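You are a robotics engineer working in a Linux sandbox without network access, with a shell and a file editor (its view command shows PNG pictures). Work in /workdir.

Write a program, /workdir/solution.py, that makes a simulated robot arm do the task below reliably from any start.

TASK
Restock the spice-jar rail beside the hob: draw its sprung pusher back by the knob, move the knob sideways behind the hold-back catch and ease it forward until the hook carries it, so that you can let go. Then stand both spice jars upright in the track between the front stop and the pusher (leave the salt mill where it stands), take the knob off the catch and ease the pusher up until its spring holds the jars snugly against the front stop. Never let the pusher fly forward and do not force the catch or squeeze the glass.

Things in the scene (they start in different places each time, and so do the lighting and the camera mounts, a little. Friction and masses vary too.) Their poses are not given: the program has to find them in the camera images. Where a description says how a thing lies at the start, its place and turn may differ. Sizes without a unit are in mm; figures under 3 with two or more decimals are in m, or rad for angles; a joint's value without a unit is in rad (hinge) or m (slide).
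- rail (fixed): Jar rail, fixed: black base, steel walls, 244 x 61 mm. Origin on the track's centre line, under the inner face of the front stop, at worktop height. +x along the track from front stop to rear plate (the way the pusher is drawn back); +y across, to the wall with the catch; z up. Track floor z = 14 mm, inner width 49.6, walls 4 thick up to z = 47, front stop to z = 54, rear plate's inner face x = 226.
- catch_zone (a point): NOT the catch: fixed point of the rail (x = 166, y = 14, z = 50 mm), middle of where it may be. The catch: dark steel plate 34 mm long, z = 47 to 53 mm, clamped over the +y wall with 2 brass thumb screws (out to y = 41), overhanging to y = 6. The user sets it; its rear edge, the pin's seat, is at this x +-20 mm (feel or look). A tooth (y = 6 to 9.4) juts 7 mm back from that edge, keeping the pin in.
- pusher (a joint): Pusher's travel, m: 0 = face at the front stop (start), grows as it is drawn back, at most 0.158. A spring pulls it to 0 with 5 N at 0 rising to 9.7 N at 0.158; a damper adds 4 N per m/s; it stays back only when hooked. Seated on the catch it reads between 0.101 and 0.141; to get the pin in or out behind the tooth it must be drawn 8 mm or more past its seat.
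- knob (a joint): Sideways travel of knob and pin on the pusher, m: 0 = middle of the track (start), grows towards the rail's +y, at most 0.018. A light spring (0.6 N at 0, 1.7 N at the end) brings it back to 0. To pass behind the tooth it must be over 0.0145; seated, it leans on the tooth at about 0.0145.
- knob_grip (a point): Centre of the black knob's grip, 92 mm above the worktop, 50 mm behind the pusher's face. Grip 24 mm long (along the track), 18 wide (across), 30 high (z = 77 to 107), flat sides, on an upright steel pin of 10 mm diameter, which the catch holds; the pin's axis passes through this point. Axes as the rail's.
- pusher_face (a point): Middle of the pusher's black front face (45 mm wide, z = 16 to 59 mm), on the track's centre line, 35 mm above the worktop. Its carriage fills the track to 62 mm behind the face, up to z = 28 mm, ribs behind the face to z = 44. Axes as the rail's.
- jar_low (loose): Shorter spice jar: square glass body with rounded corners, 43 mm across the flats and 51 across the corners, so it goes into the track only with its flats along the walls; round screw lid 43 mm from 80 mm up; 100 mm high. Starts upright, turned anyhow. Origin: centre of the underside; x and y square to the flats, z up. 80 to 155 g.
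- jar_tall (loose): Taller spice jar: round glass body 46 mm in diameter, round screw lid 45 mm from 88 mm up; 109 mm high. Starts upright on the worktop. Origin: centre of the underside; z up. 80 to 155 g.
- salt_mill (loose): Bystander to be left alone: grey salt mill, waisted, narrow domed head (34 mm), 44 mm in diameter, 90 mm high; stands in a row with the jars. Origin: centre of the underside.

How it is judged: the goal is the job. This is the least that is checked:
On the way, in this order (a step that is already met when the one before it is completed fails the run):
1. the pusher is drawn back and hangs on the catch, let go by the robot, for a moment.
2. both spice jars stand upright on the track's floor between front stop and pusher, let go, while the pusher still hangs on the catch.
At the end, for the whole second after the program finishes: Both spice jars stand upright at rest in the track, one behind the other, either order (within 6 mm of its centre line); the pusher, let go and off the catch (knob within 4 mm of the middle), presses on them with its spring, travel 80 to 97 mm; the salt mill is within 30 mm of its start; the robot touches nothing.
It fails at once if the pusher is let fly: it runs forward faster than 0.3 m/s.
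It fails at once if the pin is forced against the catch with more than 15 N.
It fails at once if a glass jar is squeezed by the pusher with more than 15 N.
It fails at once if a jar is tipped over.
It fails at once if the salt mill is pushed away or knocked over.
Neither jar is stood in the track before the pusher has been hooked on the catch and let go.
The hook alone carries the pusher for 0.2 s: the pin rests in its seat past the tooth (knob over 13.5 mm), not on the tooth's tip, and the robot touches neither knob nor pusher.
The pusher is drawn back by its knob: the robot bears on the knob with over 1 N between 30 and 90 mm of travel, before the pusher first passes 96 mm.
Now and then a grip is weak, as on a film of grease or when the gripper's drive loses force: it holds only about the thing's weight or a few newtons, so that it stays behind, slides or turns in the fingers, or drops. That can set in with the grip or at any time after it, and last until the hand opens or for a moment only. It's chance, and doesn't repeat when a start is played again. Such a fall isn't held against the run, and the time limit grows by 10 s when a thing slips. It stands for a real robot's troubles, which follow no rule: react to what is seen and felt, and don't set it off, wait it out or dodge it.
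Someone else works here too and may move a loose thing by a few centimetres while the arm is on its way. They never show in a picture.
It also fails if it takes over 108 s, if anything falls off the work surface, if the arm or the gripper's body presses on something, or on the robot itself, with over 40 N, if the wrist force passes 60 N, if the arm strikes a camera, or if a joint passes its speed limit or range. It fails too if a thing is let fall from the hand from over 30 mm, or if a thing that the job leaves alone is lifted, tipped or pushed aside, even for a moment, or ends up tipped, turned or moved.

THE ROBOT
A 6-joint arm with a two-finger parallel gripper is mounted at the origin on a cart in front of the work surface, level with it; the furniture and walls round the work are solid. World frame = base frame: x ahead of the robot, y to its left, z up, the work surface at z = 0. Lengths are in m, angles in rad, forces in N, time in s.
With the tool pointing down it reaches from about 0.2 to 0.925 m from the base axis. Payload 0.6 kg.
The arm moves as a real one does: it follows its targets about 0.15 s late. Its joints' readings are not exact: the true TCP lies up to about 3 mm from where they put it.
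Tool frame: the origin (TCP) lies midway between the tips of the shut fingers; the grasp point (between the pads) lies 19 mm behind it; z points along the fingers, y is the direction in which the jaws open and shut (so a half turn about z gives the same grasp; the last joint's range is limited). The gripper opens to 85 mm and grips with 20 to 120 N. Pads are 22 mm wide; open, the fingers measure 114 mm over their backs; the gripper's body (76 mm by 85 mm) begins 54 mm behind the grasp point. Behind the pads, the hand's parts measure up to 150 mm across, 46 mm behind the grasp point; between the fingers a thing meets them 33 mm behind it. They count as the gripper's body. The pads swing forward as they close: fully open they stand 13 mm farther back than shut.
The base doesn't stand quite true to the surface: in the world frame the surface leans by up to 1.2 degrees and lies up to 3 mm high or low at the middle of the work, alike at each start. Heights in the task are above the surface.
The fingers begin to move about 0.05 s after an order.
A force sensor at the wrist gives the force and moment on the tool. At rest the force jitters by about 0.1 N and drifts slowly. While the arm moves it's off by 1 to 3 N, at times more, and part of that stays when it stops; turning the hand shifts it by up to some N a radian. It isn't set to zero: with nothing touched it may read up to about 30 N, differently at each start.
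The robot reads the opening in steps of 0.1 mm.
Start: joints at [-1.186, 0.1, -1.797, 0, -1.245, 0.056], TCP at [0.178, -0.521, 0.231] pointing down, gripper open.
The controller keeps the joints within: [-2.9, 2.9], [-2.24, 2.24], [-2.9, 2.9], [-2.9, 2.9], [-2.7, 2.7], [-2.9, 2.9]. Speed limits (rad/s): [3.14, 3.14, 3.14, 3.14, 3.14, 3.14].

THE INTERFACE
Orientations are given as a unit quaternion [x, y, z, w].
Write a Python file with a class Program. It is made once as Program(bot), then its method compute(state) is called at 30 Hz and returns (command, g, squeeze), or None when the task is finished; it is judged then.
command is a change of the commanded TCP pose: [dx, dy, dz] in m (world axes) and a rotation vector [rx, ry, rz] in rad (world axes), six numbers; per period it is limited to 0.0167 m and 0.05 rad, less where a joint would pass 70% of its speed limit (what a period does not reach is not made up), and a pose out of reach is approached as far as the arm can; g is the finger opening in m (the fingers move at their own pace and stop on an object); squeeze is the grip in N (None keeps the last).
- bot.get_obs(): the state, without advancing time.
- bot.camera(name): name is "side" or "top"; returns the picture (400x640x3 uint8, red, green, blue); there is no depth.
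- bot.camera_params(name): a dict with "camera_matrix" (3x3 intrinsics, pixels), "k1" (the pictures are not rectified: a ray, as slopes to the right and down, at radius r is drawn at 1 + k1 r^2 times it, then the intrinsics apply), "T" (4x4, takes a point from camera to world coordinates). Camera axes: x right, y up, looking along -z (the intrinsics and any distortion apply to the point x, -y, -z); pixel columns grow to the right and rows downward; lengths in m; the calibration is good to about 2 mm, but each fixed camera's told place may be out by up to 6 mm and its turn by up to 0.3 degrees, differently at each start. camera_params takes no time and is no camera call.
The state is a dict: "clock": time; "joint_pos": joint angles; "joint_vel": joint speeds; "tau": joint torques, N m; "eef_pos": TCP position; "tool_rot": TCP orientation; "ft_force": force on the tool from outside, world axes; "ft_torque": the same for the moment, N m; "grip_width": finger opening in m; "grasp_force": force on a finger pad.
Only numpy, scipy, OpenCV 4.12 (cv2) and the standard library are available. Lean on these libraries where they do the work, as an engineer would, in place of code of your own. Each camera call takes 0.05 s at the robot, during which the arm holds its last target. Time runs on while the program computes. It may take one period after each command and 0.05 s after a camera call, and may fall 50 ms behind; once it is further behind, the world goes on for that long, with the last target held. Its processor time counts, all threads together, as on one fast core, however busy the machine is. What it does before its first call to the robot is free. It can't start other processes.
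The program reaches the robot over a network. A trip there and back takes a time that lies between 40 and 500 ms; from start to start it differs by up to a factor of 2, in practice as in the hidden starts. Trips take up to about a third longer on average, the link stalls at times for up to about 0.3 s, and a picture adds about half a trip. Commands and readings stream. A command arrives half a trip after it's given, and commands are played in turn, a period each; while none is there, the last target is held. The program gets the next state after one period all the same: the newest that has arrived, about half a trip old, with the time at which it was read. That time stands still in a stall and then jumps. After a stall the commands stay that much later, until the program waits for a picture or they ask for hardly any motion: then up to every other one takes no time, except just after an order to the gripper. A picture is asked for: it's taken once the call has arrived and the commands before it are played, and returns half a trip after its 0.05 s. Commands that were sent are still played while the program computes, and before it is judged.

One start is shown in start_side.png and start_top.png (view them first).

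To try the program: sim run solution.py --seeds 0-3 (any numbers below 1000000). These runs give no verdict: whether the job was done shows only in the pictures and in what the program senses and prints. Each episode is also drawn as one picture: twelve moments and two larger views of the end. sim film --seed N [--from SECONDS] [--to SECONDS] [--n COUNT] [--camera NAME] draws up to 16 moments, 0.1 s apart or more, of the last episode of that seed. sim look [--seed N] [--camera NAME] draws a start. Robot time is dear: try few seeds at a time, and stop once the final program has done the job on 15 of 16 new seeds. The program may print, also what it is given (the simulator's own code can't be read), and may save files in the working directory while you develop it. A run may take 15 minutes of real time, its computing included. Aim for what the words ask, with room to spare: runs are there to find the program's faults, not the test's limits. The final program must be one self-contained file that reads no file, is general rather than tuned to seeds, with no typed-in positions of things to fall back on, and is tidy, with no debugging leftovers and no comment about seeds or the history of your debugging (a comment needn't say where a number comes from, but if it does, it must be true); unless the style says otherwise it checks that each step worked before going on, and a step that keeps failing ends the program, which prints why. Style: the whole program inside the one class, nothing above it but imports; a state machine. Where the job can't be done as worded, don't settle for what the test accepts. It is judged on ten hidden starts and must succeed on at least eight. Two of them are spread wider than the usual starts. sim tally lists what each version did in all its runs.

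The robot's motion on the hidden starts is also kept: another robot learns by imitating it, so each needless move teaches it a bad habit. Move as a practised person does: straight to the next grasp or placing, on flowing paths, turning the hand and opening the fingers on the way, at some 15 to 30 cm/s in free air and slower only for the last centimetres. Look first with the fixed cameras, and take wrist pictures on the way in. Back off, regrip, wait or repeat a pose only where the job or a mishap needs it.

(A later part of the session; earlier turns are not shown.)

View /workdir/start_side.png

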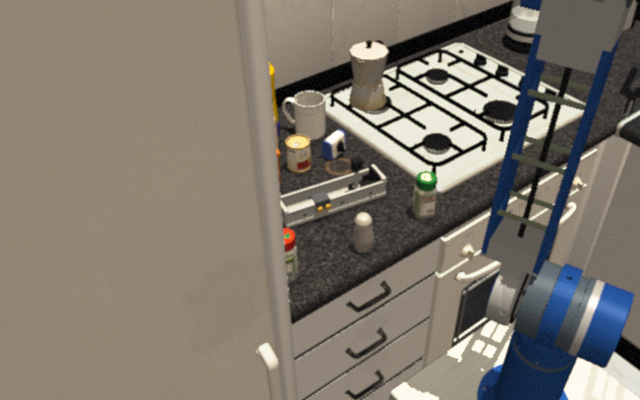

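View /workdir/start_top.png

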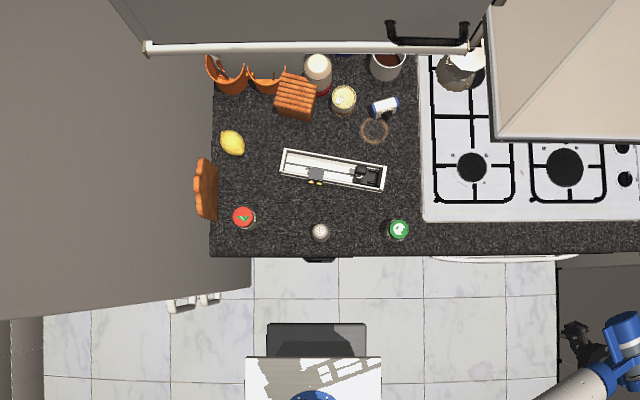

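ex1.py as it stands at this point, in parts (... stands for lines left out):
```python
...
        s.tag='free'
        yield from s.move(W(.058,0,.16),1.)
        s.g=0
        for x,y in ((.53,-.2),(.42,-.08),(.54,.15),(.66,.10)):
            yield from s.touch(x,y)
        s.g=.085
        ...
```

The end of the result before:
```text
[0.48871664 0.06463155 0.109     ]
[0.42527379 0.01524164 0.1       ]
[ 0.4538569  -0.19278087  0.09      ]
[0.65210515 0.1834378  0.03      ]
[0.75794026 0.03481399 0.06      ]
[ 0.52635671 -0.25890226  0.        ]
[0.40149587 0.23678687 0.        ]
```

```bash
cd /workdir; sed -i 's/((.53,-.2),(.42,-.08),(.54,.15),(.66,.10))/((.535,-.19),(.425,-.09),(.56,.12),(.655,.09))/' ex1.py; sim run ex1.py --seeds 3; python3 -c "import matplotlib" ; ls pics
```

```text
seed 3: ran (66.28 s)
  peaks (forces smoothed over 0.04 s; joint_speed as a share of its limit): {'wrist_N': 21.32, 'joint_speed': 0.46}; upsets: ['jar_low was moved 25 mm at 3.6 s']
  printed:
    touch [ 0.53527009 -0.19064121 -0.00425626] [ 0.535 -0.19  -0.007] [-3.9368625   1.30872605 13.61804368]
    touch [ 0.42528942 -0.09059197 -0.00250573] [ 0.425  -0.09   -0.0052] [-6.17492187  1.29265879 20.40994126]
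    touch [ 0.56027478  0.11938709 -0.00520434] [ 0.56   0.12  -0.008] [-4.26288618 -0.96999424 13.66763704]
    touch [ 0.65528011  0.0893477  -0.00680093] [ 0.655   0.09   -0.0102] [-5.08213919 -0.04358257 14.21092713]
seed 3 drawn, picture: /workdir/pics/film_21_3.png
1 run
a.png
b.png
film_21_3.png
look_1.png
look_2.png
side.png
top.png
Traceback (most recent call last):
  File "<string>", line 1, in <module>
    import matplotlib
ModuleNotFoundError: No module named 'matplotlib'
```

View /workdir/pics/film_21_3.png

```bash
cd /workdir; python3 - <<'E'
import pickle,numpy as np,cv2
np.set_printoptions(precision=2,suppress=True,linewidth=200)
L,P=pickle.load(open('data/ex1.pkl','rb'))
cv2.imwrite('pics/a.png',np.vstack([np.hstack([p['top'],p['side']]) for p in P])[:,:,::-1])
o=np.array([.616,-.207,0]);a=1.5418
Rm=np.array([[np.cos(a),np.sin(a),0],[-np.sin(a),np.cos(a),0],[0,0,1]])
r=[l for l in L if l['tag']=='rest'][15:]
f0=np.mean([l['ft_force'] for l in r],0);t0=np.mean([l['ft_torque'] for l in r],0)
print(np.std([l['ft_force'] for l in r],0),1000*np.std([l['ft_torque'] for l in r],0))
for i,l in enumerate(L):
    if l['tag'] not in('free','touch') and i%4==0 or (l['tag']=='touch' and i<1200 and i%3==0):
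        print(i,l['tag'],'%.2f'%l['clock'],Rm@(l['cmd']-o)*1e3,Rm@(l['eef_pos']-o)*1e3,'g %.1f %.1f %.1f'%(l['g']*1e3,l['grip_width']*1e3,l['grasp_force']),Rm@(l['ft_force']-f0),(Rm@(l['ft_torque']-t0)*1e3).round())
E
```

View /workdir/pics/a.png

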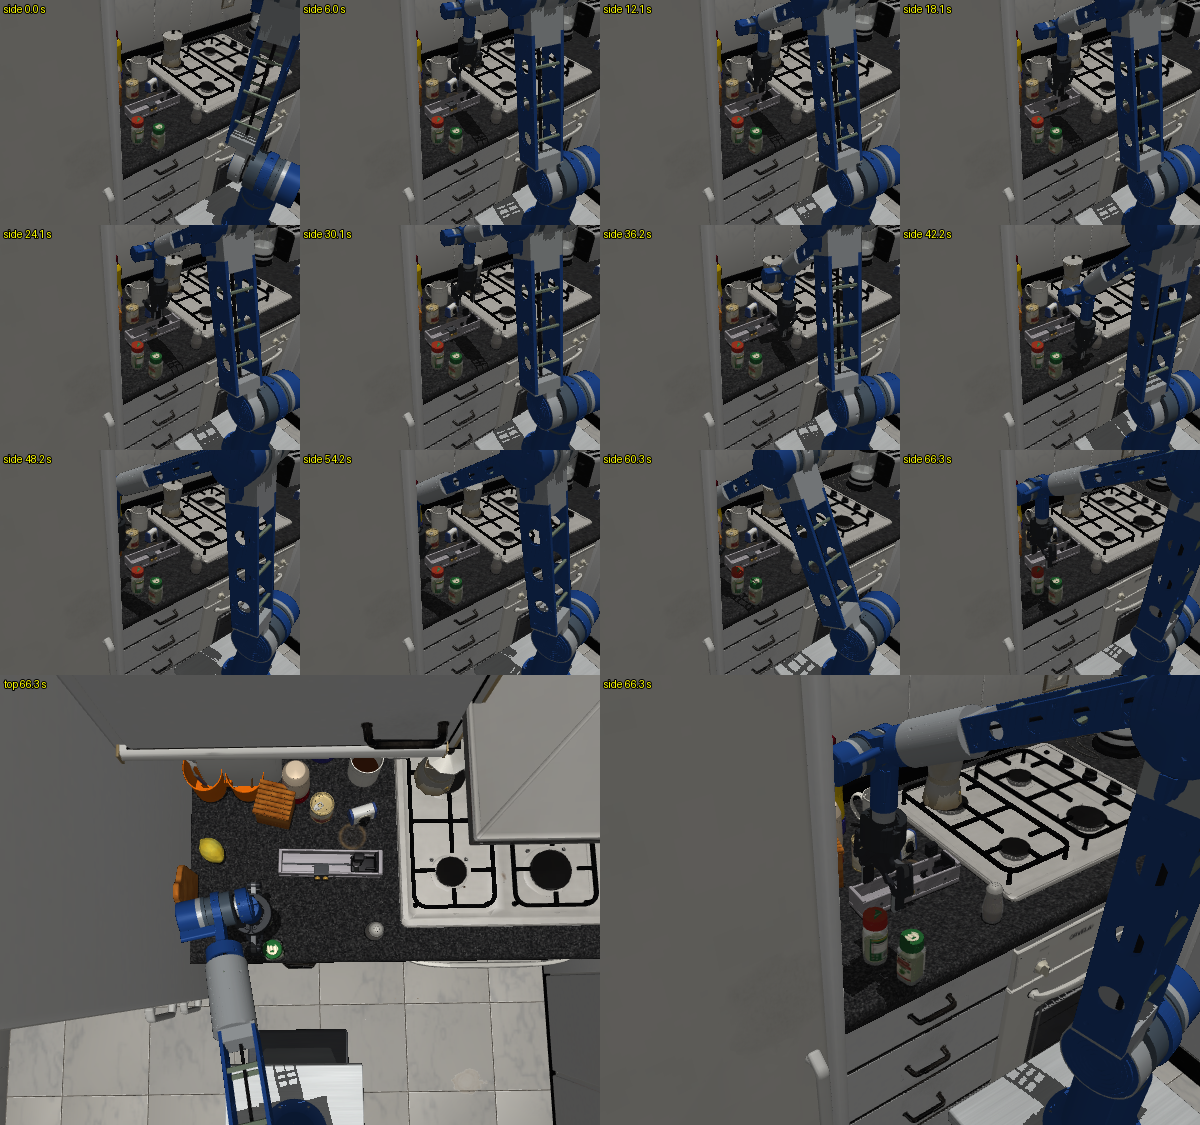

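```text
[0.09 0.12 0.1 ] [8.82 7.59 8.95]
0  0.00 [-325.32  429.25  230.34] [-325.5   429.36  230.36] g 60.0 85.4 0.0 [ 0.05 -1.05  0.14] [-12.  15.  23.]
4  0.07 [-321.09  426.66  229.97] [-325.5   429.37  230.36] g 60.0 85.4 0.0 [-0.04 -1.07 -0.05] [-10.   9.  22.]
8  0.22 [-311.74  420.91  229.15] [-325.36  429.21  230.37] g 60.0 72.0 0.0 [ 0.12 -0.92  0.22] [ 7. 11. 27.]
12  0.34 [-297.9   412.41  227.94] [-322.78  427.47  230.3 ] g 60.0 60.1 0.0 [-0.45  0.   -0.32] [-14.  15.  -5.]
16  0.47 [-280.2   401.54  226.38] [-316.07  423.24  230.  ] g 60.0 60.1 0.0 [-1.44 -0.55  0.12] [-17.  17.   8.]
20  0.62 [-259.27  388.68  224.55] [-302.4   414.66  229.09] g 60.0 60.1 0.0 [-0.22 -0.38  1.2 ] [-4. -0. 14.]
24  0.75 [-235.74  374.23  222.49] [-285.82  404.32  227.81] g 60.0 60.1 0.0 [-0.12 -0.74  0.59] [ 1. 38. 15.]
28  0.88 [-210.24  358.56  220.25] [-265.88  391.93  226.15] g 60.0 60.1 0.0 [ 1.29 -1.14 -0.07] [ 3.  7. -4.]
32  1.01 [-183.4   342.08  217.9 ] [-244.68  378.86  224.34] g 60.0 60.1 0.0 [ 0.68 -0.52 -0.52] [-1.  7.  0.]
36  1.15 [-155.85  325.15  215.48] [-218.36  362.68  222.07] g 60.0 60.1 0.0 [ 0.52 -0.12 -0.35] [-8. 14. 18.]
40  1.28 [-128.22  308.18  213.06] [-191.99  346.49  219.78] g 60.0 60.1 0.0 [ 0.02 -1.07 -0.27] [-1.  5.  5.]
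44  1.42 [-101.14  291.55  210.69] [-164.72  329.77  217.41] g 60.0 60.1 0.0 [-0.15 -1.44  0.45] [-17.  19.  20.]
48  1.55 [-75.25 275.65 208.41] [-137.17  312.88  215.01] g 60.0 60.1 0.0 [-1.68 -1.07 -0.38] [ -3. -10.   8.]
52  1.68 [-51.17 260.85 206.3 ] [-109.97  296.23  212.62] g 60.0 60.1 0.0 [ 0.49 -2.21  0.97] [-11. -28.  14.]
56  1.80 [-29.53 247.56 204.41] [-86.93 282.15 210.6 ] g 60.0 60.1 0.0 [-0.32 -0.7  -0.08] [ 3. -6. -4.]
60  1.95 [-10.96 236.16 202.78] [-59.09 265.14 208.16] g 60.0 60.1 0.0 [-1.74 -1.08  0.15] [ -5. -10. -12.]
64  2.08 [  3.9  227.03 201.48] [-36.67 251.48 206.33] g 60.0 60.1 0.0 [0.66 0.87 0.63] [-20.   1.   9.]
68  2.22 [ 14.43 220.56 200.55] [-17.14 239.5  205.15] g 60.0 60.1 0.0 [-0.11 -0.33  0.57] [-11. -18.  17.]
72  2.34 [ 20.   217.14 200.06] [ -1.77 230.71 203.4 ] g 60.0 60.1 0.0 [ 0.76 -0.56 -0.45] [-13.   0.  14.]
76  2.93 [ 20.85 215.99 199.77] [ 19.8  216.65 200.95] g 60.0 60.1 0.0 [ 0.08 -0.09 -0.04] [16.  5. 11.]
80  3.06 [ 21.77 210.62 198.04] [ 19.8  216.61 200.96] g 60.0 60.1 0.0 [ 0.01  0.14 -0.1 ] [ 15. -16.   8.]
84  3.19 [ 23.49 200.64 194.81] [ 20.03 215.83 200.78] g 60.0 60.1 0.0 [ 0.06  0.46 -0.19] [ 13.  -8. -12.]
88  3.33 [ 25.87 186.8  190.35] [ 20.9  210.94 199.36] g 60.0 60.1 0.0 [-0.69 -0.02  0.07] [16. 24. -4.]
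92  3.47 [ 28.78 169.89 184.88] [ 22.56 201.69 196.36] g 60.0 60.1 0.0 [0.11 0.69 0.  ] [ 20.  15. -12.]
96  3.59 [ 32.09 150.66 178.67] [ 24.69 189.47 192.34] g 60.0 60.1 0.0 [0.26 0.53 0.53] [ 6. 11.  2.]
100  3.73 [ 35.66 129.89 171.96] [ 27.69 172.23 186.72] g 60.0 60.1 0.0 [-0.2   0.04  0.94] [ 6.  6. -5.]
104  3.86 [ 39.36 108.35 165.  ] [ 30.72 154.72 181.04] g 60.0 60.1 0.0 [ 0.88  0.55 -0.52] [ 7.  5. -4.]
108  3.97 [ 43.07  86.81 158.04] [ 33.57 138.31 175.69] g 60.0 60.1 0.0 [-0.36  0.23  0.86] [20. -7.  1.]
112  4.11 [ 46.64  66.03 151.33] [ 37.48 115.81 168.34] g 60.0 60.1 0.0 [ 0.06 -0.34  0.37] [15. -2.  5.]
116  4.27 [ 49.95  46.81 145.12] [ 41.91  90.33 160.  ] g 60.0 60.1 0.0 [ 0.32 -1.62 -0.28] [-34.  -5.  -3.]
120  4.40 [ 52.86  29.89 139.65] [ 45.29  71.36 153.65] g 60.0 60.1 0.0 [ 0.06 -0.37  0.29] [ 13.  -8. -18.]
124  4.53 [ 55.24  16.05 135.19] [ 48.58  52.23 147.51] g 60.0 60.1 0.0 [ 0.99  0.65 -0.36] [  5. -13.  12.]
128  4.65 [ 56.96   6.07 131.96] [ 51.26  36.81 142.45] g 60.0 60.1 0.0 [ 0.29 -0.24  0.42] [-19.  -5.   6.]
132  4.80 [ 57.88   0.71 130.23] [ 54.08  20.13 137.21] g 60.0 60.1 0.0 [ 0.18 -0.03 -1.43] [-12.  16. -16.]
136  4.93 [ 58.   0. 130.] [ 55.92   9.07 133.78] g 60.0 60.1 0.0 [ 0.34 -0.11 -0.59] [-18.  -0.  -2.]
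140  5.05 [ 58.   0. 130.] [ 56.94   2.92 131.86] g 60.0 60.1 0.0 [-0.15 -0.32 -0.43] [-25. -17.  -9.]
144  5.20 [ 58.   0. 130.] [ 57.37   0.2  131.07] g 60.0 60.1 0.0 [ 0.01  0.02 -0.24] [ 12. -14.   2.]
148  5.32 [ 58.   0. 130.] [ 57.39  -0.11 131.18] g 60.0 60.1 0.0 [-0.02  0.15  0.1 ] [-15.   0.  -1.]
152  5.88 [ 58.     0.   128.49] [ 57.41  -0.25 130.97] g 60.0 60.1 0.0 [ 0.32 -0.04 -0.15] [-4.  1. -9.]
156  6.00 [ 58.     0.   122.55] [ 57.42  -0.25 130.94] g 60.0 60.1 0.0 [ 0.15  0.29 -0.11] [ 0.  9. -0.]
160  6.13 [ 58.     0.   113.54] [ 57.33  -0.59 130.26] g 60.0 60.1 0.0 [-0.06 -0.09  0.29] [ -5.   7. -24.]
164  6.27 [ 58.   0. 103.] [ 57.27  -1.01 125.87] g 60.0 60.1 0.0 [0.79 0.35 0.23] [  5.  -5. -22.]
168  6.42 [58.    0.   92.46] [ 57.36  -0.44 116.27] g 60.0 60.1 0.0 [ 0.53 -0.35 -0.36] [-12.  20.   2.]
172  6.54 [58.    0.   83.45] [ 57.39  -0.27 107.08] g 60.0 60.1 0.0 [ 0.18  0.38 -0.28] [ 3. 16.  4.]
176  6.68 [58.    0.   77.51] [57.39 -0.24 96.38] g 60.0 60.1 0.0 [ 0.96  0.24 -0.02] [-17.  10.  -7.]
180 rest 6.80 [58.  0. 76.] [57.4  -0.15 88.05] g 60.0 60.1 0.0 [ 0.   -0.23 -0.43] [-9. -6. 14.]
184 rest 6.95 [58.  0. 76.] [57.41 -0.07 80.2 ] g 60.0 60.1 0.0 [ 0.48  0.12 -0.5 ] [-7.  3. -3.]
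188 rest 7.08 [58.  0. 76.] [57.41 -0.11 77.42] g 60.0 60.1 0.0 [ 0.07 -0.17 -0.12] [ 4. -8. -4.]
192 rest 7.21 [58.  0. 76.] [57.37 -0.35 77.24] g 60.0 60.1 0.0 [0.16 0.02 0.05] [ 10.   1. -12.]
196 rest 7.32 [58.  0. 76.] [57.36 -0.41 77.24] g 60.0 60.1 0.0 [ 0.11  0.08 -0.07] [ 3.  9. 10.]
200 rest 7.47 [58.  0. 76.] [57.37 -0.37 77.19] g 60.0 60.1 0.0 [ 0.12 -0.06 -0.03] [ 7. -3. -5.]
204 rest 7.62 [58.  0. 76.] [57.38 -0.31 77.1 ] g 60.0 60.1 0.0 [-0.01  0.01  0.09] [-0. -7. -5.]
208 rest 7.74 [58.  0. 76.] [57.38 -0.28 77.  ] g 60.0 60.1 0.0 [-0.06 -0.07  0.  ] [  4.  12. -11.]
212 rest 7.88 [58.  0. 76.] [57.38 -0.28 76.97] g 60.0 60.1 0.0 [-0.03 -0.06  0.21] [ 11. -21.   4.]
216 rest 8.00 [58.  0. 76.] [57.38 -0.28 76.97] g 60.0 60.1 0.0 [ 0.09 -0.04  0.12] [  4. -15.  10.]
220 rest 8.15 [58.  0. 76.] [57.38 -0.28 76.97] g 60.0 60.1 0.0 [-0.01 -0.08  0.  ] [  6.  -5. -13.]
224 rest 8.28 [58.  0. 76.] [57.38 -0.27 76.96] g 60.0 60.1 0.0 [ 0.2  -0.08  0.14] [ -0. -11.  -3.]
228 close 8.86 [58.  0. 76.] [57.39 -0.21 76.92] g 57.7 60.1 0.0 [-0.16 -0.15 -0.04] [9. 1. 3.]
232 close 8.98 [58.  0. 76.] [57.39 -0.21 76.92] g 54.8 59.4 0.0 [-0.1  -0.16  0.01] [-15.  -5.   9.]
236 close 9.12 [58.  0. 76.] [57.39 -0.21 76.92] g 51.8 56.4 0.0 [-0.08 -0.14 -0.1 ] [6. 4. 7.]
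240 close 9.25 [58.  0. 76.] [57.39 -0.21 76.92] g 48.8 53.4 0.0 [0.03 0.14 0.03] [-12.  25.  -7.]
244 close 9.38 [58.  0. 76.] [57.39 -0.21 76.92] g 45.8 50.5 0.0 [ 0.07 -0.11  0.01] [ 10.  14. -14.]
248 close 9.52 [58.  0. 76.] [57.39 -0.21 76.92] g 42.7 47.4 0.0 [ 0.05  0.06 -0.08] [  6.  13. -13.]
252 close 9.66 [58.  0. 76.] [57.39 -0.21 76.92] g 39.7 44.3 0.0 [ 0.03 -0.07  0.08] [ 16. -20.  -6.]
256 close 9.78 [58.  0. 76.] [57.39 -0.21 76.92] g 36.8 41.4 0.0 [0.01 0.   0.1 ] [-14.  11.  -3.]
260 close 9.92 [58.  0. 76.] [57.39 -0.21 76.92] g 33.8 38.4 0.0 [-0.   -0.02  0.11] [-13.  13.   5.]
264 close 10.06 [58.  0. 76.] [57.39 -0.21 76.92] g 30.7 35.4 0.0 [0.03 0.1  0.15] [2. 0. 2.]
268 close 10.18 [58.  0. 76.] [56.86 -0.25 76.99] g 27.7 32.5 2.3 [-4.36  0.44  0.36] [ 75. 854.  25.]
272 close 10.32 [58.  0. 76.] [55.91 -0.24 77.13] g 27.0 29.4 2.7 [-5.56  0.6   3.03] [  77. 1083.   30.]
276 close 10.46 [58.  0. 76.] [55.7  -0.25 77.16] g 27.0 27.1 2.7 [-5.4   0.48  3.39] [  65. 1062.   31.]
280 close 10.59 [58.  0. 76.] [55.67 -0.24 77.16] g 27.0 27.1 2.7 [-5.17  0.38  3.32] [  79. 1048.   25.]
284 close 10.72 [58.  0. 76.] [55.66 -0.24 77.16] g 27.0 27.1 2.7 [-5.28  0.18  3.11] [  57. 1052.   32.]
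288 close 10.85 [58.  0. 76.] [55.65 -0.24 77.16] g 27.0 27.1 2.7 [-5.33  0.13  3.23] [  53. 1053.   20.]
292 close 10.99 [58.  0. 76.] [55.65 -0.24 77.16] g 27.0 27.1 2.7 [-5.24  0.3   3.24] [  63. 1046.   24.]
296 close 11.08 [58.  0. 76.] [55.65 -0.24 77.16] g 27.0 27.1 2.7 [-5.15  0.12  3.21] [  55. 1069.   25.]
300 pull 11.22 [58.14  0.   76.  ] [55.65 -0.24 77.16] g 27.0 27.1 2.7 [-5.13  0.35  3.31] [  64. 1068.    8.]
304 pull 11.39 [61.11  0.   76.  ] [55.66 -0.24 77.16] g 27.0 27.1 2.7 [-5.36  0.36  3.44] [  67. 1046.    9.]
308 pull 11.53 [67.07  0.   76.  ] [55.65 -0.25 77.16] g 27.0 27.1 2.7 [-5.23  0.24  3.25] [  53. 1053.   30.]
312 pull 11.66 [74.82  0.   76.  ] [56.86 -0.38 77.15] g 27.0 27.1 2.8 [-5.74  1.06  3.72] [ 255. 1105.  -10.]
316 pull 11.78 [83.18 -0.   76.  ] [61.1  -0.37 77.13] g 27.0 27.1 2.9 [-5.98  1.68  3.22] [ 214. 1127.   15.]
320 pull 11.92 [90.93  0.   76.  ] [67.99 -0.38 77.12] g 27.0 27.1 3.0 [-5.87  0.3   3.79] [ 209. 1175.   23.]
324 pull 12.03 [96.89  0.   76.  ] [75.   -0.39 77.11] g 27.0 27.1 3.1 [-6.31  0.62  3.07] [ 196. 1223.   18.]
328 pull 12.19 [99.86  0.   76.  ] [84.4  -0.41 77.09] g 27.0 27.1 3.2 [-6.65  0.95  3.73] [ 175. 1227.   27.]
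332 pull 12.31 [100.   0.  76.] [90.2  -0.42 77.08] g 27.0 27.1 3.2 [-6.12  1.2   3.65] [ 165. 1257.   32.]
336 pull 12.45 [100.   0.  76.] [94.68 -0.42 77.07] g 27.0 27.1 3.3 [-6.51  0.59  3.13] [ 142. 1250.   16.]
340 pull 12.57 [100.   0.  76.] [95.88 -0.43 77.06] g 27.0 27.1 3.3 [-6.34  0.74  3.36] [ 166. 1269.   25.]
344 pull 12.72 [100.   0.  76.] [96.   -0.43 77.07] g 27.0 27.1 3.3 [-6.43  0.77  3.21] [ 167. 1266.   17.]
348 pull 12.86 [100.   0.  76.] [96.   -0.43 77.06] g 27.0 27.1 3.3 [-6.47  0.73  3.09] [ 163. 1285.   23.]
352 pull 12.99 [100.   0.  76.] [96.   -0.43 77.06] g 27.0 27.1 3.3 [-6.39  0.81  3.13] [ 142. 1252.   22.]
356 pull 13.12 [100.   0.  76.] [96.01 -0.43 77.07] g 27.0 27.1 3.3 [-6.32  1.07  3.14] [ 158. 1268.   29.]
360 lat 13.25 [100.    -0.01  76.  ] [96.   -0.43 77.06] g 27.0 27.1 3.3 [-6.45  0.65  3.27] [ 166. 1274.   24.]
364 lat 13.82 [100.    -0.22  76.  ] [96.   -0.43 77.07] g 27.0 27.1 3.3 [-6.62  0.81  3.24] [ 159. 1250.   37.]
368 lat 13.96 [100.    -0.65  76.  ] [96.   -0.43 77.07] g 27.0 27.1 3.3 [-6.33  0.74  3.22] [ 162. 1250.   21.]
372 lat 14.09 [100.   -1.2  76. ] [96.   -0.43 77.06] g 27.0 27.1 3.3 [-6.41  0.94  3.22] [ 162. 1261.   25.]
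376 lat 14.22 [100.   -1.8  76. ] [96.   -0.45 77.07] g 27.0 27.1 3.3 [-6.53  0.79  2.96] [ 186. 1259.   27.]
380 lat 14.35 [100.    -2.35  76.  ] [95.99 -0.52 77.08] g 27.0 27.1 3.3 [-6.69  1.43  2.52] [ 325. 1255.   17.]
384 lat 14.49 [100.    -2.78  76.  ] [95.97 -0.69 77.02] g 27.0 27.1 3.3 [-6.24  2.25  2.8 ] [ 462. 1252.   -5.]
388 lat 14.59 [100.    -2.99  76.  ] [95.95 -0.95 76.88] g 27.0 27.1 3.3 [-6.33  2.54  2.65] [ 494. 1251.   11.]
392 lat 14.74 [100.  -3.  76.] [95.91 -1.29 76.72] g 27.0 27.1 3.3 [-6.14  3.06  2.39] [ 526. 1236.   11.]
396 lat 14.89 [100.  -3.  76.] [95.89 -1.5  76.62] g 27.0 27.1 3.3 [-6.22  3.14  2.39] [ 559. 1253.   -3.]
400 lat 14.93 [100.  -3.  76.] [95.89 -1.53 76.61] g 27.0 27.1 3.3 [-6.44  3.14  2.49] [ 554. 1238.    1.]
404 lat 15.16 [100.  -3.  76.] [95.97 -1.55 76.59] g 27.0 27.1 3.3 [-6.47  2.98  2.38] [ 558. 1266.   -7.]
408 lat 15.28 [100.  -3.  76.] [95.98 -1.56 76.6 ] g 27.0 27.1 3.3 [-6.37  3.06  2.28] [ 530. 1253.    4.]
412 lat 15.43 [100.    -2.92  76.  ] [95.99 -1.56 76.6 ] g 27.0 27.1 3.3 [-6.26  2.92  2.3 ] [ 545. 1246.    6.]
416 lat 15.54 [100.   -2.3  76. ] [95.99 -1.56 76.6 ] g 27.0 27.1 3.3 [-6.49  2.9   2.31] [ 548. 1239.  -11.]
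420 lat 15.69 [100.    -1.15  76.  ] [95.99 -1.56 76.6 ] g 27.0 27.1 3.3 [-6.35  3.05  2.34] [ 536. 1253.    4.]
424 lat 15.82 [100.     0.45  76.  ] [95.99 -1.52 76.55] g 27.0 27.1 3.2 [-6.53  2.36  2.79] [ 420. 1252.    1.]
428 lat 15.95 [100.    2.4  76. ] [96.01 -1.36 76.59] g 27.0 27.1 3.3 [-6.4   0.56  1.87] [ 105. 1227.   47.]
432 lat 16.07 [100.     4.62  76.  ] [96.09 -0.68 76.63] g 27.0 27.1 3.2 [-6.31 -0.25  0.42] [-127. 1242.   49.]
436 lat 16.23 [100.     7.01  76.  ] [96.27  1.12 76.66] g 27.0 27.1 3.3 [-6.58 -1.12  1.26] [-138. 1222.   52.]
440 lat 16.36 [100.    9.5  76. ] [96.46  3.13 76.69] g 27.0 27.1 3.3 [-6.76 -0.92  1.09] [-146. 1239.   63.]
444 lat 16.49 [100.    11.99  76.  ] [96.68  5.35 76.73] g 27.0 27.1 3.3 [-6.47 -1.06  0.81] [-186. 1229.   53.]
448 lat 16.61 [100.    14.38  76.  ] [96.88  7.4  76.77] g 27.0 27.1 3.3 [-6.28 -1.26  1.18] [-204. 1248.   51.]
452 lat 16.75 [100.   16.6  76. ] [97.13  9.92 76.81] g 27.0 27.1 3.3 [-6.59 -1.72  0.78] [-241. 1247.   43.]
456 lat 16.89 [100.    18.55  76.  ] [97.2  12.4  76.85] g 27.0 27.1 3.3 [-6.06 -1.21  0.5 ] [-259. 1233.   74.]
460 lat 17.01 [100.    20.15  76.  ] [97.22 14.34 76.88] g 27.0 27.1 3.3 [-6.3  -1.77  1.24] [-296. 1230.   58.]
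464 lat 17.14 [100.   21.3  76. ] [97.23 16.34 76.92] g 27.0 27.1 3.3 [-5.98 -1.95  0.35] [-310. 1228.   53.]
468 lat 17.29 [100.    21.92  76.  ] [97.24 17.52 77.01] g 27.0 27.1 3.3 [-6.5  -4.21 -0.76] [-687. 1227.   78.]
472 lat 17.43 [100.  22.  76.] [97.27 18.85 77.07] g 27.0 27.1 3.2 [-6.49 -3.26 -0.11] [-628. 1213.   67.]
476 lat 17.55 [100.  22.  76.] [97.28 19.6  77.09] g 27.0 27.1 3.2 [-6.52 -3.35 -0.21] [-607. 1230.   73.]
480 lat 17.69 [100.  22.  76.] [97.28 19.89 77.1 ] g 27.0 27.1 3.2 [-6.45 -3.5   0.03] [-609. 1223.   47.]
484 lat 17.82 [100.  22.  76.] [97.28 19.9  77.1 ] g 27.0 27.1 3.2 [-6.25 -3.56 -0.37] [-613. 1212.   66.]
488 lat 17.94 [100.  22.  76.] [97.28 19.9  77.1 ] g 27.0 27.1 3.2 [-6.33 -3.63 -0.07] [-633. 1205.   70.]
492 lat 18.08 [100.    21.98  76.  ] [97.28 19.9  77.1 ] g 27.0 27.1 3.2 [-6.36 -3.72  0.06] [-621. 1218.   66.]
496 lat 18.23 [100.    21.51  76.  ] [97.28 19.9  77.1 ] g 27.0 27.1 3.2 [-6.24 -3.77  0.1 ] [-631. 1220.   75.]
500 lat 18.34 [100.    20.48  76.  ] [97.28 19.9  77.1 ] g 27.0 27.1 3.2 [-6.3  -3.62 -0.07] [-633. 1218.   56.]
504 lat 18.49 [100.    18.99  76.  ] [97.28 19.88 77.11] g 27.0 27.1 3.2 [-6.48 -3.59 -0.21] [-585. 1221.   67.]
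508 lat 18.62 [100.    17.12  76.  ] [97.25 19.7  77.11] g 27.0 27.1 3.3 [-6.23 -1.86  0.15] [-296. 1223.   24.]
512 lat 18.76 [100.    14.96  76.  ] [97.14 18.54 77.09] g 27.0 27.1 3.3 [-6.16 -1.6  -0.29] [-277. 1237.   32.]
516 lat 18.88 [100.   12.6  76. ] [96.98 16.97 77.06] g 27.0 27.1 3.2 [-6.07 -1.67 -0.23] [-283. 1212.   27.]
520 lat 19.02 [100.    10.12  76.  ] [96.79 15.09 77.03] g 27.0 27.1 3.2 [-6.11 -1.27  0.04] [-254. 1215.   48.]
524 lat 19.14 [100.     7.63  76.  ] [96.59 13.06 77.  ] g 27.0 27.1 3.2 [-6.39 -1.29 -0.58] [-234. 1204.   38.]
528 lat 19.29 [100.    5.2  76. ] [96.32 10.45 76.96] g 27.0 27.1 3.2 [-6.59 -1.19 -0.02] [-202. 1206.   19.]
532 lat 19.41 [100.     2.93  76.  ] [96.18  8.37 76.92] g 27.0 27.1 3.2 [-6.62 -0.93  0.12] [-161. 1225.   34.]
536 lat 19.56 [100.     0.91  76.  ] [96.13  5.71 76.88] g 27.0 27.1 3.2 [-6.08 -1.24  0.12] [-151. 1236.   14.]
540 lat 19.68 [100.    -0.79  76.  ] [96.11  3.62 76.84] g 27.0 27.1 3.2 [-6.07 -0.81  0.52] [-113. 1208.   40.]
544 lat 19.82 [100.    -2.06  76.  ] [96.09  1.59 76.8 ] g 27.0 27.1 3.2 [-6.87 -0.89  0.36] [ -69. 1224.   12.]
548 lat 19.96 [100.    -2.82  76.  ] [96.08  1.02 76.64] g 27.0 27.1 3.3 [-6.52  3.35  2.43] [ 561. 1244.  -11.]
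552 lat 20.09 [100.  -3.  76.] [96.04  0.02 76.34] g 27.0 27.1 3.3 [-6.16  3.23  1.7 ] [ 581. 1245.   -0.]
556 lat 20.23 [100.  -3.  76.] [96.02 -0.67 76.16] g 27.0 27.1 3.3 [-6.13  3.19  1.38] [ 608. 1247.   -7.]
560 lat 20.35 [100.  -3.  76.] [96.02 -0.93 76.1 ] g 27.0 27.1 3.3 [-6.21  3.94  1.4 ] [ 623. 1248.    5.]
564 lat 20.49 [100.  -3.  76.] [96.02 -0.96 76.09] g 27.0 27.1 3.3 [-6.37  3.44  1.54] [ 653. 1249.   -6.]
568 lat 20.62 [100.  -3.  76.] [96.02 -0.96 76.09] g 27.0 27.1 3.3 [-6.31  3.56  1.25] [ 646. 1233.   15.]
572 lat 20.76 [100.  -3.  76.] [96.02 -0.96 76.09] g 27.0 27.1 3.3 [-6.32  3.57  1.4 ] [ 638. 1232.   -3.]
576 grip 20.89 [100.  -3.  76.] [96.02 -0.96 76.09] g 0.0 27.1 3.3 [-6.37  3.58  1.45] [ 652. 1223.    5.]
580 grip 21.02 [100.  -3.  76.] [95.96 -1.17 76.27] g 0.0 23.6 22.7 [-6.12  4.35  2.52] [ 721. 1387.   50.]
584 grip 21.15 [100.  -3.  76.] [95.96 -1.17 76.3 ] g 0.0 23.6 22.5 [-6.35  3.67  1.9 ] [ 695. 1333.   49.]
588 grip 21.29 [100.  -3.  76.] [95.96 -1.16 76.3 ] g 0.0 23.6 22.5 [-6.46  3.85  2.01] [ 657. 1343.   45.]
592 grip 21.42 [100.  -3.  76.] [95.96 -1.16 76.3 ] g 0.0 23.6 22.5 [-6.29  3.74  2.01] [ 673. 1352.   48.]
596 grip 21.56 [100.  -3.  76.] [95.96 -1.16 76.3 ] g 0.0 23.6 22.5 [-6.14  3.76  2.02] [ 677. 1343.   53.]
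600 grip 21.69 [100.  -3.  76.] [95.96 -1.16 76.3 ] g 0.0 23.6 22.5 [-6.23  3.72  2.02] [ 680. 1352.   55.]
604 grip 21.82 [100.    -3.03  76.  ] [95.96 -1.17 76.3 ] g 0.0 23.6 22.5 [-6.1   3.81  2.13] [ 666. 1334.   47.]
608 grip 21.96 [100.    -3.21  76.  ] [95.96 -1.17 76.3 ] g 0.0 23.6 22.5 [-6.48  3.83  1.77] [ 661. 1353.   48.]
612 grip 22.08 [100.    -3.52  76.  ] [95.96 -1.17 76.3 ] g 0.0 23.6 22.5 [-6.54  3.83  1.94] [ 672. 1341.   43.]
616 grip 22.23 [100.   -3.9  76. ] [95.96 -1.19 76.29] g 0.0 23.6 22.5 [-6.35  4.01  2.23] [ 728. 1350.   61.]
620 grip 22.36 [100.   -4.3  76. ] [95.95 -1.26 76.28] g 0.0 23.6 22.5 [-6.18  4.84  2.79] [ 805. 1346.   40.]
624 grip 22.46 [100.    -4.65  76.  ] [95.94 -1.32 76.27] g 0.0 23.6 22.6 [-6.02  5.44  3.27] [ 943. 1359.   32.]
628 grip 22.62 [100.   -4.9  76. ] [95.91 -1.42 76.25] g 0.0 23.6 22.6 [-6.08  6.13  3.79] [1099. 1387.   27.]
632 grip 22.75 [100.  -5.  76.] [95.87 -1.49 76.24] g 0.0 23.6 22.7 [-6.17  6.81  4.44] [1238. 1400.   28.]
636 grip 22.87 [100.  -5.  76.] [95.85 -1.55 76.23] g 0.0 23.6 22.7 [-6.21  7.54  4.65] [1322. 1417.   13.]
640 grip 23.02 [100.  -5.  76.] [95.83 -1.59 76.22] g 0.0 23.6 22.8 [-6.24  7.85  5.05] [1364. 1412.   18.]
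644 grip 23.16 [100.  -5.  76.] [95.83 -1.59 76.22] g 0.0 23.6 22.8 [-6.25  7.79  5.  ] [1376. 1408.   12.]
648 grip 23.29 [100.  -5.  76.] [95.83 -1.59 76.22] g 0.0 23.6 22.8 [-6.16  7.87  5.1 ] [1391. 1409.    1.]
652 grip 23.43 [100.  -5.  76.] [95.83 -1.59 76.22] g 0.0 23.6 22.8 [-6.3   7.76  4.98] [1385. 1415.    7.]
656 grip 23.54 [100.    -4.89  76.  ] [95.83 -1.59 76.22] g 0.0 23.6 22.8 [-6.2   7.73  5.06] [1375. 1401.    9.]
660 grip 23.69 [100.    -4.45  76.  ] [95.83 -1.59 76.22] g 0.0 23.6 22.8 [-6.36  7.8   5.11] [1383. 1410.   12.]
664 grip 23.82 [100.    -3.78  76.  ] [95.83 -1.59 76.22] g 0.0 23.6 22.8 [-6.28  7.7   5.14] [1373. 1404.    8.]
668 grip 23.96 [100.  -3.  76.] [95.83 -1.59 76.22] g 0.0 23.6 22.8 [-6.31  7.74  5.14] [1396. 1411.   -4.]
672 grip 24.09 [100.    -2.22  76.  ] [95.85 -1.49 76.21] g 0.0 23.6 22.9 [-6.23  6.7   5.57] [1203. 1400.   23.]
676 grip 24.23 [100.    -1.55  76.  ] [95.87 -1.32 76.23] g 0.0 23.6 22.8 [-6.26  5.37  4.25] [ 907. 1369.   50.]
680 grip 24.33 [100.    -1.11  76.  ] [95.89 -1.19 76.26] g 0.0 23.6 22.7 [-6.06  3.84  3.35] [ 675. 1347.   72.]
684 grip 24.48 [100.  -1.  76.] [95.92 -1.02 76.29] g 0.0 23.6 22.5 [-6.24  2.16  2.36] [ 383. 1350.   67.]
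688 grip 24.62 [100.  -1.  76.] [95.93 -0.9  76.31] g 0.0 23.6 22.4 [-6.25  0.98  1.37] [ 212. 1304.   87.]
692 grip 24.76 [100.  -1.  76.] [95.94 -0.86 76.31] g 0.0 23.6 22.4 [-6.38  0.76  1.25] [ 154. 1312.   94.]
696 grip 24.88 [100.  -1.  76.] [95.94 -0.86 76.32] g 0.0 23.6 22.4 [-6.18  0.76  1.05] [ 133. 1303.   94.]
700 grip 25.00 [100.  -1.  76.] [95.94 -0.86 76.32] g 0.0 23.6 22.4 [-6.36  0.64  1.19] [ 142. 1305.   87.]
704 grip 25.16 [100.  -1.  76.] [95.94 -0.86 76.32] g 0.0 23.6 22.4 [-6.28  0.63  1.06] [ 153. 1298.   79.]
708 grip 25.29 [100.  -1.  76.] [95.94 -0.86 76.32] g 30.0 23.6 22.4 [-6.05  0.36  1.22] [ 148. 1301.   87.]
712 grip 25.43 [100.  -1.  76.] [96.01 -0.7  75.98] g 30.0 29.5 3.3 [-6.08 -0.2  -3.19] [-103. 1175.   31.]
716 grip 25.56 [100.  -1.  76.] [96.01 -0.7  75.9 ] g 30.0 30.0 3.2 [-6.13 -0.73 -1.68] [-104. 1160.   42.]
720 grip 25.69 [100.  -1.  76.] [96.01 -0.71 75.9 ] g 30.0 30.0 3.2 [-6.29 -0.72 -1.6 ] [ -99. 1160.   38.]
724 grip 25.82 [100.  -1.  76.] [96.01 -0.71 75.9 ] g 30.0 30.0 3.2 [-6.14 -0.66 -1.74] [-118. 1171.   36.]
728 back 25.95 [98.82 -1.   76.  ] [96.01 -0.71 75.9 ] g 30.0 30.0 3.2 [-5.97 -0.63 -1.82] [-108. 1184.   34.]
732 back 26.09 [94.21 -1.   76.  ] [96.01 -0.71 75.9 ] g 30.0 30.0 3.2 [-6.03 -0.51 -1.91] [-123. 1164.   49.]
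736 back 26.21 [87.2 -1.  76. ] [95.72 -0.66 75.9 ] g 30.0 30.0 3.2 [-5.88 -0.94 -1.81] [-133. 1139.   26.]
740 back 26.34 [79. -1. 76.] [92.72 -0.42 75.93] g 30.0 30.0 3.1 [-6.23 -1.02 -2.48] [-128. 1095.   53.]
744 back 26.46 [70.8 -1.  76. ] [87.61 -0.43 75.94] g 30.0 30.0 3.0 [-5.49 -1.18 -2.37] [-104. 1052.   51.]
748 back 26.62 [63.79 -1.   76.  ] [78.04 -0.46 75.97] g 30.0 30.0 2.8 [-5.47 -0.58 -2.68] [-131. 1036.   42.]
752 back 26.75 [59.18 -1.   76.  ] [70.49 -0.49 75.98] g 30.0 30.0 2.8 [-5.27 -1.05 -2.18] [-138. 1017.   21.]
756 back 26.89 [58. -1. 76.] [63.37 -0.5  76.  ] g 30.0 30.0 2.7 [-5.06 -1.26 -2.28] [-105.  973.   43.]
760 back 27.02 [58. -1. 76.] [58.3  -0.52 76.01] g 30.0 30.0 2.6 [-5.59 -0.77 -2.4 ] [-110.  968.   47.]
764 back 27.16 [58. -1. 76.] [55.97 -0.52 76.01] g 30.0 30.0 2.7 [-5.34 -0.5  -2.14] [-102.  977.   58.]
768 back 27.28 [58. -1. 76.] [55.6  -0.51 76.01] g 30.0 30.0 2.7 [-4.98 -0.63 -2.17] [-105.  957.   42.]
772 back 27.43 [58. -1. 76.] [55.59 -0.51 76.01] g 30.0 30.0 2.7 [-5.13 -0.85 -2.12] [-112.  973.   37.]
776 back 27.56 [58. -1. 76.] [55.59 -0.51 76.01] g 30.0 30.0 2.7 [-4.89 -0.77 -2.3 ] [-118.  967.   41.]
780 back 27.69 [58. -1. 76.] [55.59 -0.51 76.01] g 33.1 30.0 2.7 [-4.89 -0.73 -2.17] [-138.  970.   34.]
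784 back 27.82 [58. -1. 76.] [55.71 -0.5  76.01] g 37.2 30.7 1.2 [-2.61 -0.75 -1.03] [-116.  442.   19.]
788 back 27.95 [58. -1. 76.] [57.23 -0.46 76.12] g 41.4 34.9 0.0 [ 0.25 -0.28 -0.23] [2. 2. 1.]
792 back 28.08 [58. -1. 76.] [57.64 -0.94 76.42] g 45.5 38.6 0.0 [ 0.1  -0.33 -0.1 ] [17. -3. -5.]
796 back 28.23 [58. -1. 76.] [57.74 -1.14 76.55] g 49.7 43.1 0.0 [-0.   -0.17 -0.22] [ 2. 23. -3.]
800 back 28.36 [58. -1. 76.] [57.76 -1.19 76.6 ] g 53.8 47.2 0.0 [0.25 0.16 0.08] [-19.   9.   4.]
804 back 28.48 [58. -1. 76.] [57.76 -1.22 76.62] g 57.9 51.1 0.0 [ 0.16 -0.14  0.14] [-12.  15. -14.]
808 back 28.62 [58. -1. 76.] [57.76 -1.23 76.64] g 60.0 55.2 0.0 [ 0.23 -0.02 -0.05] [14. -2. 13.]
812 back 28.76 [58. -1. 76.] [57.76 -1.26 76.73] g 60.0 59.6 0.0 [ 0.24 -0.07  0.16] [-13.  -7.   2.]
816 back 28.89 [58. -1. 76.] [57.75 -1.3  76.87] g 60.0 60.1 0.0 [ 0.31 -0.16  0.02] [-6. 15. -7.]
820 back 29.02 [58. -1. 76.] [57.75 -1.3  76.92] g 60.0 60.1 0.0 [ 0.33 -0.27 -0.2 ] [ -2.   4. -13.]
824 back 29.16 [58. -1. 76.] [57.75 -1.3  76.93] g 60.0 60.1 0.0 [ 0.17 -0.2  -0.25] [  2.  12. -12.]
957 touch 33.59 [14.64 81.46 11.8 ] [13.87 80.9  13.47] g 0.0 0.0 0.0 [ 0.21 -0.29  0.16] [21.  3. -3.]
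960 touch 33.69 [14.64 81.46 11.2 ] [13.91 81.04 13.28] g 0.0 0.0 0.0 [ 0.58 -0.2   0.03] [-11.   4.  -1.]
963 touch 33.78 [14.64 81.46 10.6 ] [13.98 81.12 13.12] g 0.0 0.0 0.0 [ 0.31 -0.17  0.11] [11.  4. -4.]
966 touch 33.88 [14.64 81.46 10.  ] [13.99 81.13 12.83] g 0.0 0.0 0.0 [ 0.39 -0.03 -0.01] [-15. -16.  24.]
969 touch 33.98 [14.64 81.46  9.4 ] [13.99 81.16 12.33] g 0.0 0.0 0.0 [ 0.36 -0.23  0.22] [ 5.  8. -6.]
972 touch 34.07 [14.64 81.46  8.8 ] [14.   81.21 11.75] g 0.0 0.0 0.0 [ 0.01 -0.25  0.25] [12. -4. -9.]
975 touch 34.19 [14.64 81.46  8.2 ] [14.01 81.23 10.97] g 0.0 0.0 0.0 [ 0.14 -0.38  0.21] [2. 4. 0.]
978 touch 34.29 [14.64 81.46  7.6 ] [14.01 81.22 10.38] g 0.0 0.0 0.0 [ 0.14 -0.3   0.05] [ -6. -14.   5.]
981 touch 34.39 [14.64 81.46  7.  ] [14.01 81.22  9.79] g 0.0 0.0 0.0 [-0.01  0.05  0.35] [ 3. -4. -8.]
984 touch 34.49 [14.64 81.46  6.4 ] [14.01 81.22  9.19] g 0.0 0.0 0.0 [ 0.25 -0.05  0.1 ] [-18.  14.  -5.]
987 touch 34.58 [14.64 81.46  5.8 ] [14.01 81.22  8.69] g 0.0 0.0 0.0 [ 0.13 -0.29  0.12] [-1.  6. 10.]
990 touch 34.68 [14.64 81.46  5.2 ] [14.01 81.22  8.05] g 0.0 0.0 0.0 [ 0.31 -0.02  0.26] [-10.   6.  -0.]
993 touch 34.79 [14.64 81.46  4.6 ] [14.04 81.21  7.39] g 0.0 0.0 0.0 [ 0.33 -0.08  0.16] [-3.  0.  7.]
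996 touch 34.89 [14.64 81.46  4.  ] [14.04 81.21  6.79] g 0.0 0.0 0.0 [ 0.59 -0.43  0.52] [-15.   3.  -2.]
999 touch 34.99 [14.64 81.46  3.4 ] [14.04 81.21  6.19] g 0.0 0.0 0.0 [ 0.26 -0.37  0.15] [-12.  13.  10.]
1002 touch 35.08 [14.64 81.46  2.8 ] [14.04 81.21  5.65] g 0.0 0.0 0.0 [0.18 0.16 0.08] [ 7.  8. -2.]
1005 touch 35.19 [14.64 81.46  2.2 ] [14.04 81.21  4.99] g 0.0 0.0 0.0 [-0.04  0.    0.12] [-18.  13. -13.]
1008 touch 35.29 [14.64 81.46  1.6 ] [14.04 81.21  4.39] g 0.0 0.0 0.0 [0.35 0.02 0.38] [  6. -14.  -9.]
1011 touch 35.38 [14.64 81.46  1.  ] [14.04 81.21  3.84] g 0.0 0.0 0.0 [ 0.24 -0.19  0.34] [-2. -3. -3.]
1014 touch 35.48 [14.64 81.46  0.4 ] [14.04 81.21  3.24] g 0.0 0.0 0.0 [ 0.17 -0.22  0.36] [-11.  15.  -3.]
1017 touch 35.57 [14.64 81.46 -0.2 ] [14.04 81.21  2.74] g 0.0 0.0 0.0 [ 0.44 -0.26  0.51] [-7. -6. 13.]
1020 touch 35.67 [14.64 81.46 -0.8 ] [14.04 81.21  2.09] g 0.0 0.0 0.0 [ 0.28 -0.38  0.37] [-2.  3. -7.]
1023 touch 35.79 [14.64 81.46 -1.4 ] [14.04 81.21  1.39] g 0.0 0.0 0.0 [ 0.03 -0.57  0.35] [ 5. -7.  6.]
1026 touch 35.88 [14.64 81.46 -2.  ] [14.03 81.21  0.84] g 0.0 0.0 0.0 [ 0.36 -0.26  0.38] [-15.   6.   3.]
1029 touch 35.99 [14.64 81.46 -2.6 ] [14.04 81.21  0.19] g 0.0 0.0 0.0 [ 0.15 -0.14  0.42] [  5. -21.  11.]
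1032 touch 36.08 [14.64 81.46 -3.2 ] [14.04 81.21 -0.36] g 0.0 0.0 0.0 [ 0.42 -0.25  0.32] [ 1. -4. -6.]
1035 touch 36.18 [14.64 81.46 -3.8 ] [14.03 81.21 -0.95] g 0.0 0.0 0.0 [ 0.69 -0.16  0.27] [-18.  -2.  -3.]
1038 touch 36.28 [14.64 81.46 -4.4 ] [14.04 81.21 -1.56] g 0.0 0.0 0.0 [ 0.28 -0.04  0.35] [  7.  -1. -23.]
1041 touch 36.38 [14.64 81.46 -5.  ] [14.03 81.21 -2.11] g 0.0 0.0 0.0 [ 0.24 -0.04  0.18] [ 3. 12.  3.]
1044 touch 36.46 [14.64 81.46 -5.6 ] [14.04 81.21 -2.61] g 0.0 0.0 0.0 [-0.06  0.23  0.33] [-11.   8.   7.]
1047 touch 36.59 [14.64 81.46 -6.2 ] [14.04 81.21 -3.41] g 0.0 0.0 0.0 [0.23 0.15 0.26] [ 8. -3.  3.]
1050 touch 36.69 [14.64 81.46 -6.8 ] [14.03 81.21 -4.01] g 0.0 0.0 0.0 [ 0.39  0.2  -0.01] [14. 11.  4.]
1053 touch 36.77 [14.64 81.46 -7.  ] [14.03 81.2  -4.18] g 0.0 0.0 2.8 [0.59 1.16 5.79] [253. -50.   3.]
1056 touch 36.89 [14.64 81.46 -7.  ] [14.02 81.18 -4.23] g 0.0 0.0 5.1 [ 1.    2.25 10.59] [ 535. -151.   -1.]
1059 touch 36.95 [14.64 81.46 -7.  ] [14.02 81.18 -4.25] g 0.0 0.0 6.1 [ 1.31  3.09 12.38] [ 668. -192.   -5.]
1062 touch 36.95 [14.64 81.46 -7.  ] [14.02 81.18 -4.25] g 0.0 0.0 6.1 [ 1.31  3.09 12.38] [ 668. -192.   -5.]
1065 touch 37.17 [14.64 81.46 -7.  ] [14.01 81.17 -4.26] g 0.0 0.0 6.7 [ 1.46  3.95 13.66] [ 834. -236.  -19.]
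1068 touch 37.29 [14.64 81.46 -7.  ] [14.01 81.17 -4.26] g 0.0 0.0 6.7 [ 1.43  3.83 13.8 ] [ 843. -229.    1.]
```

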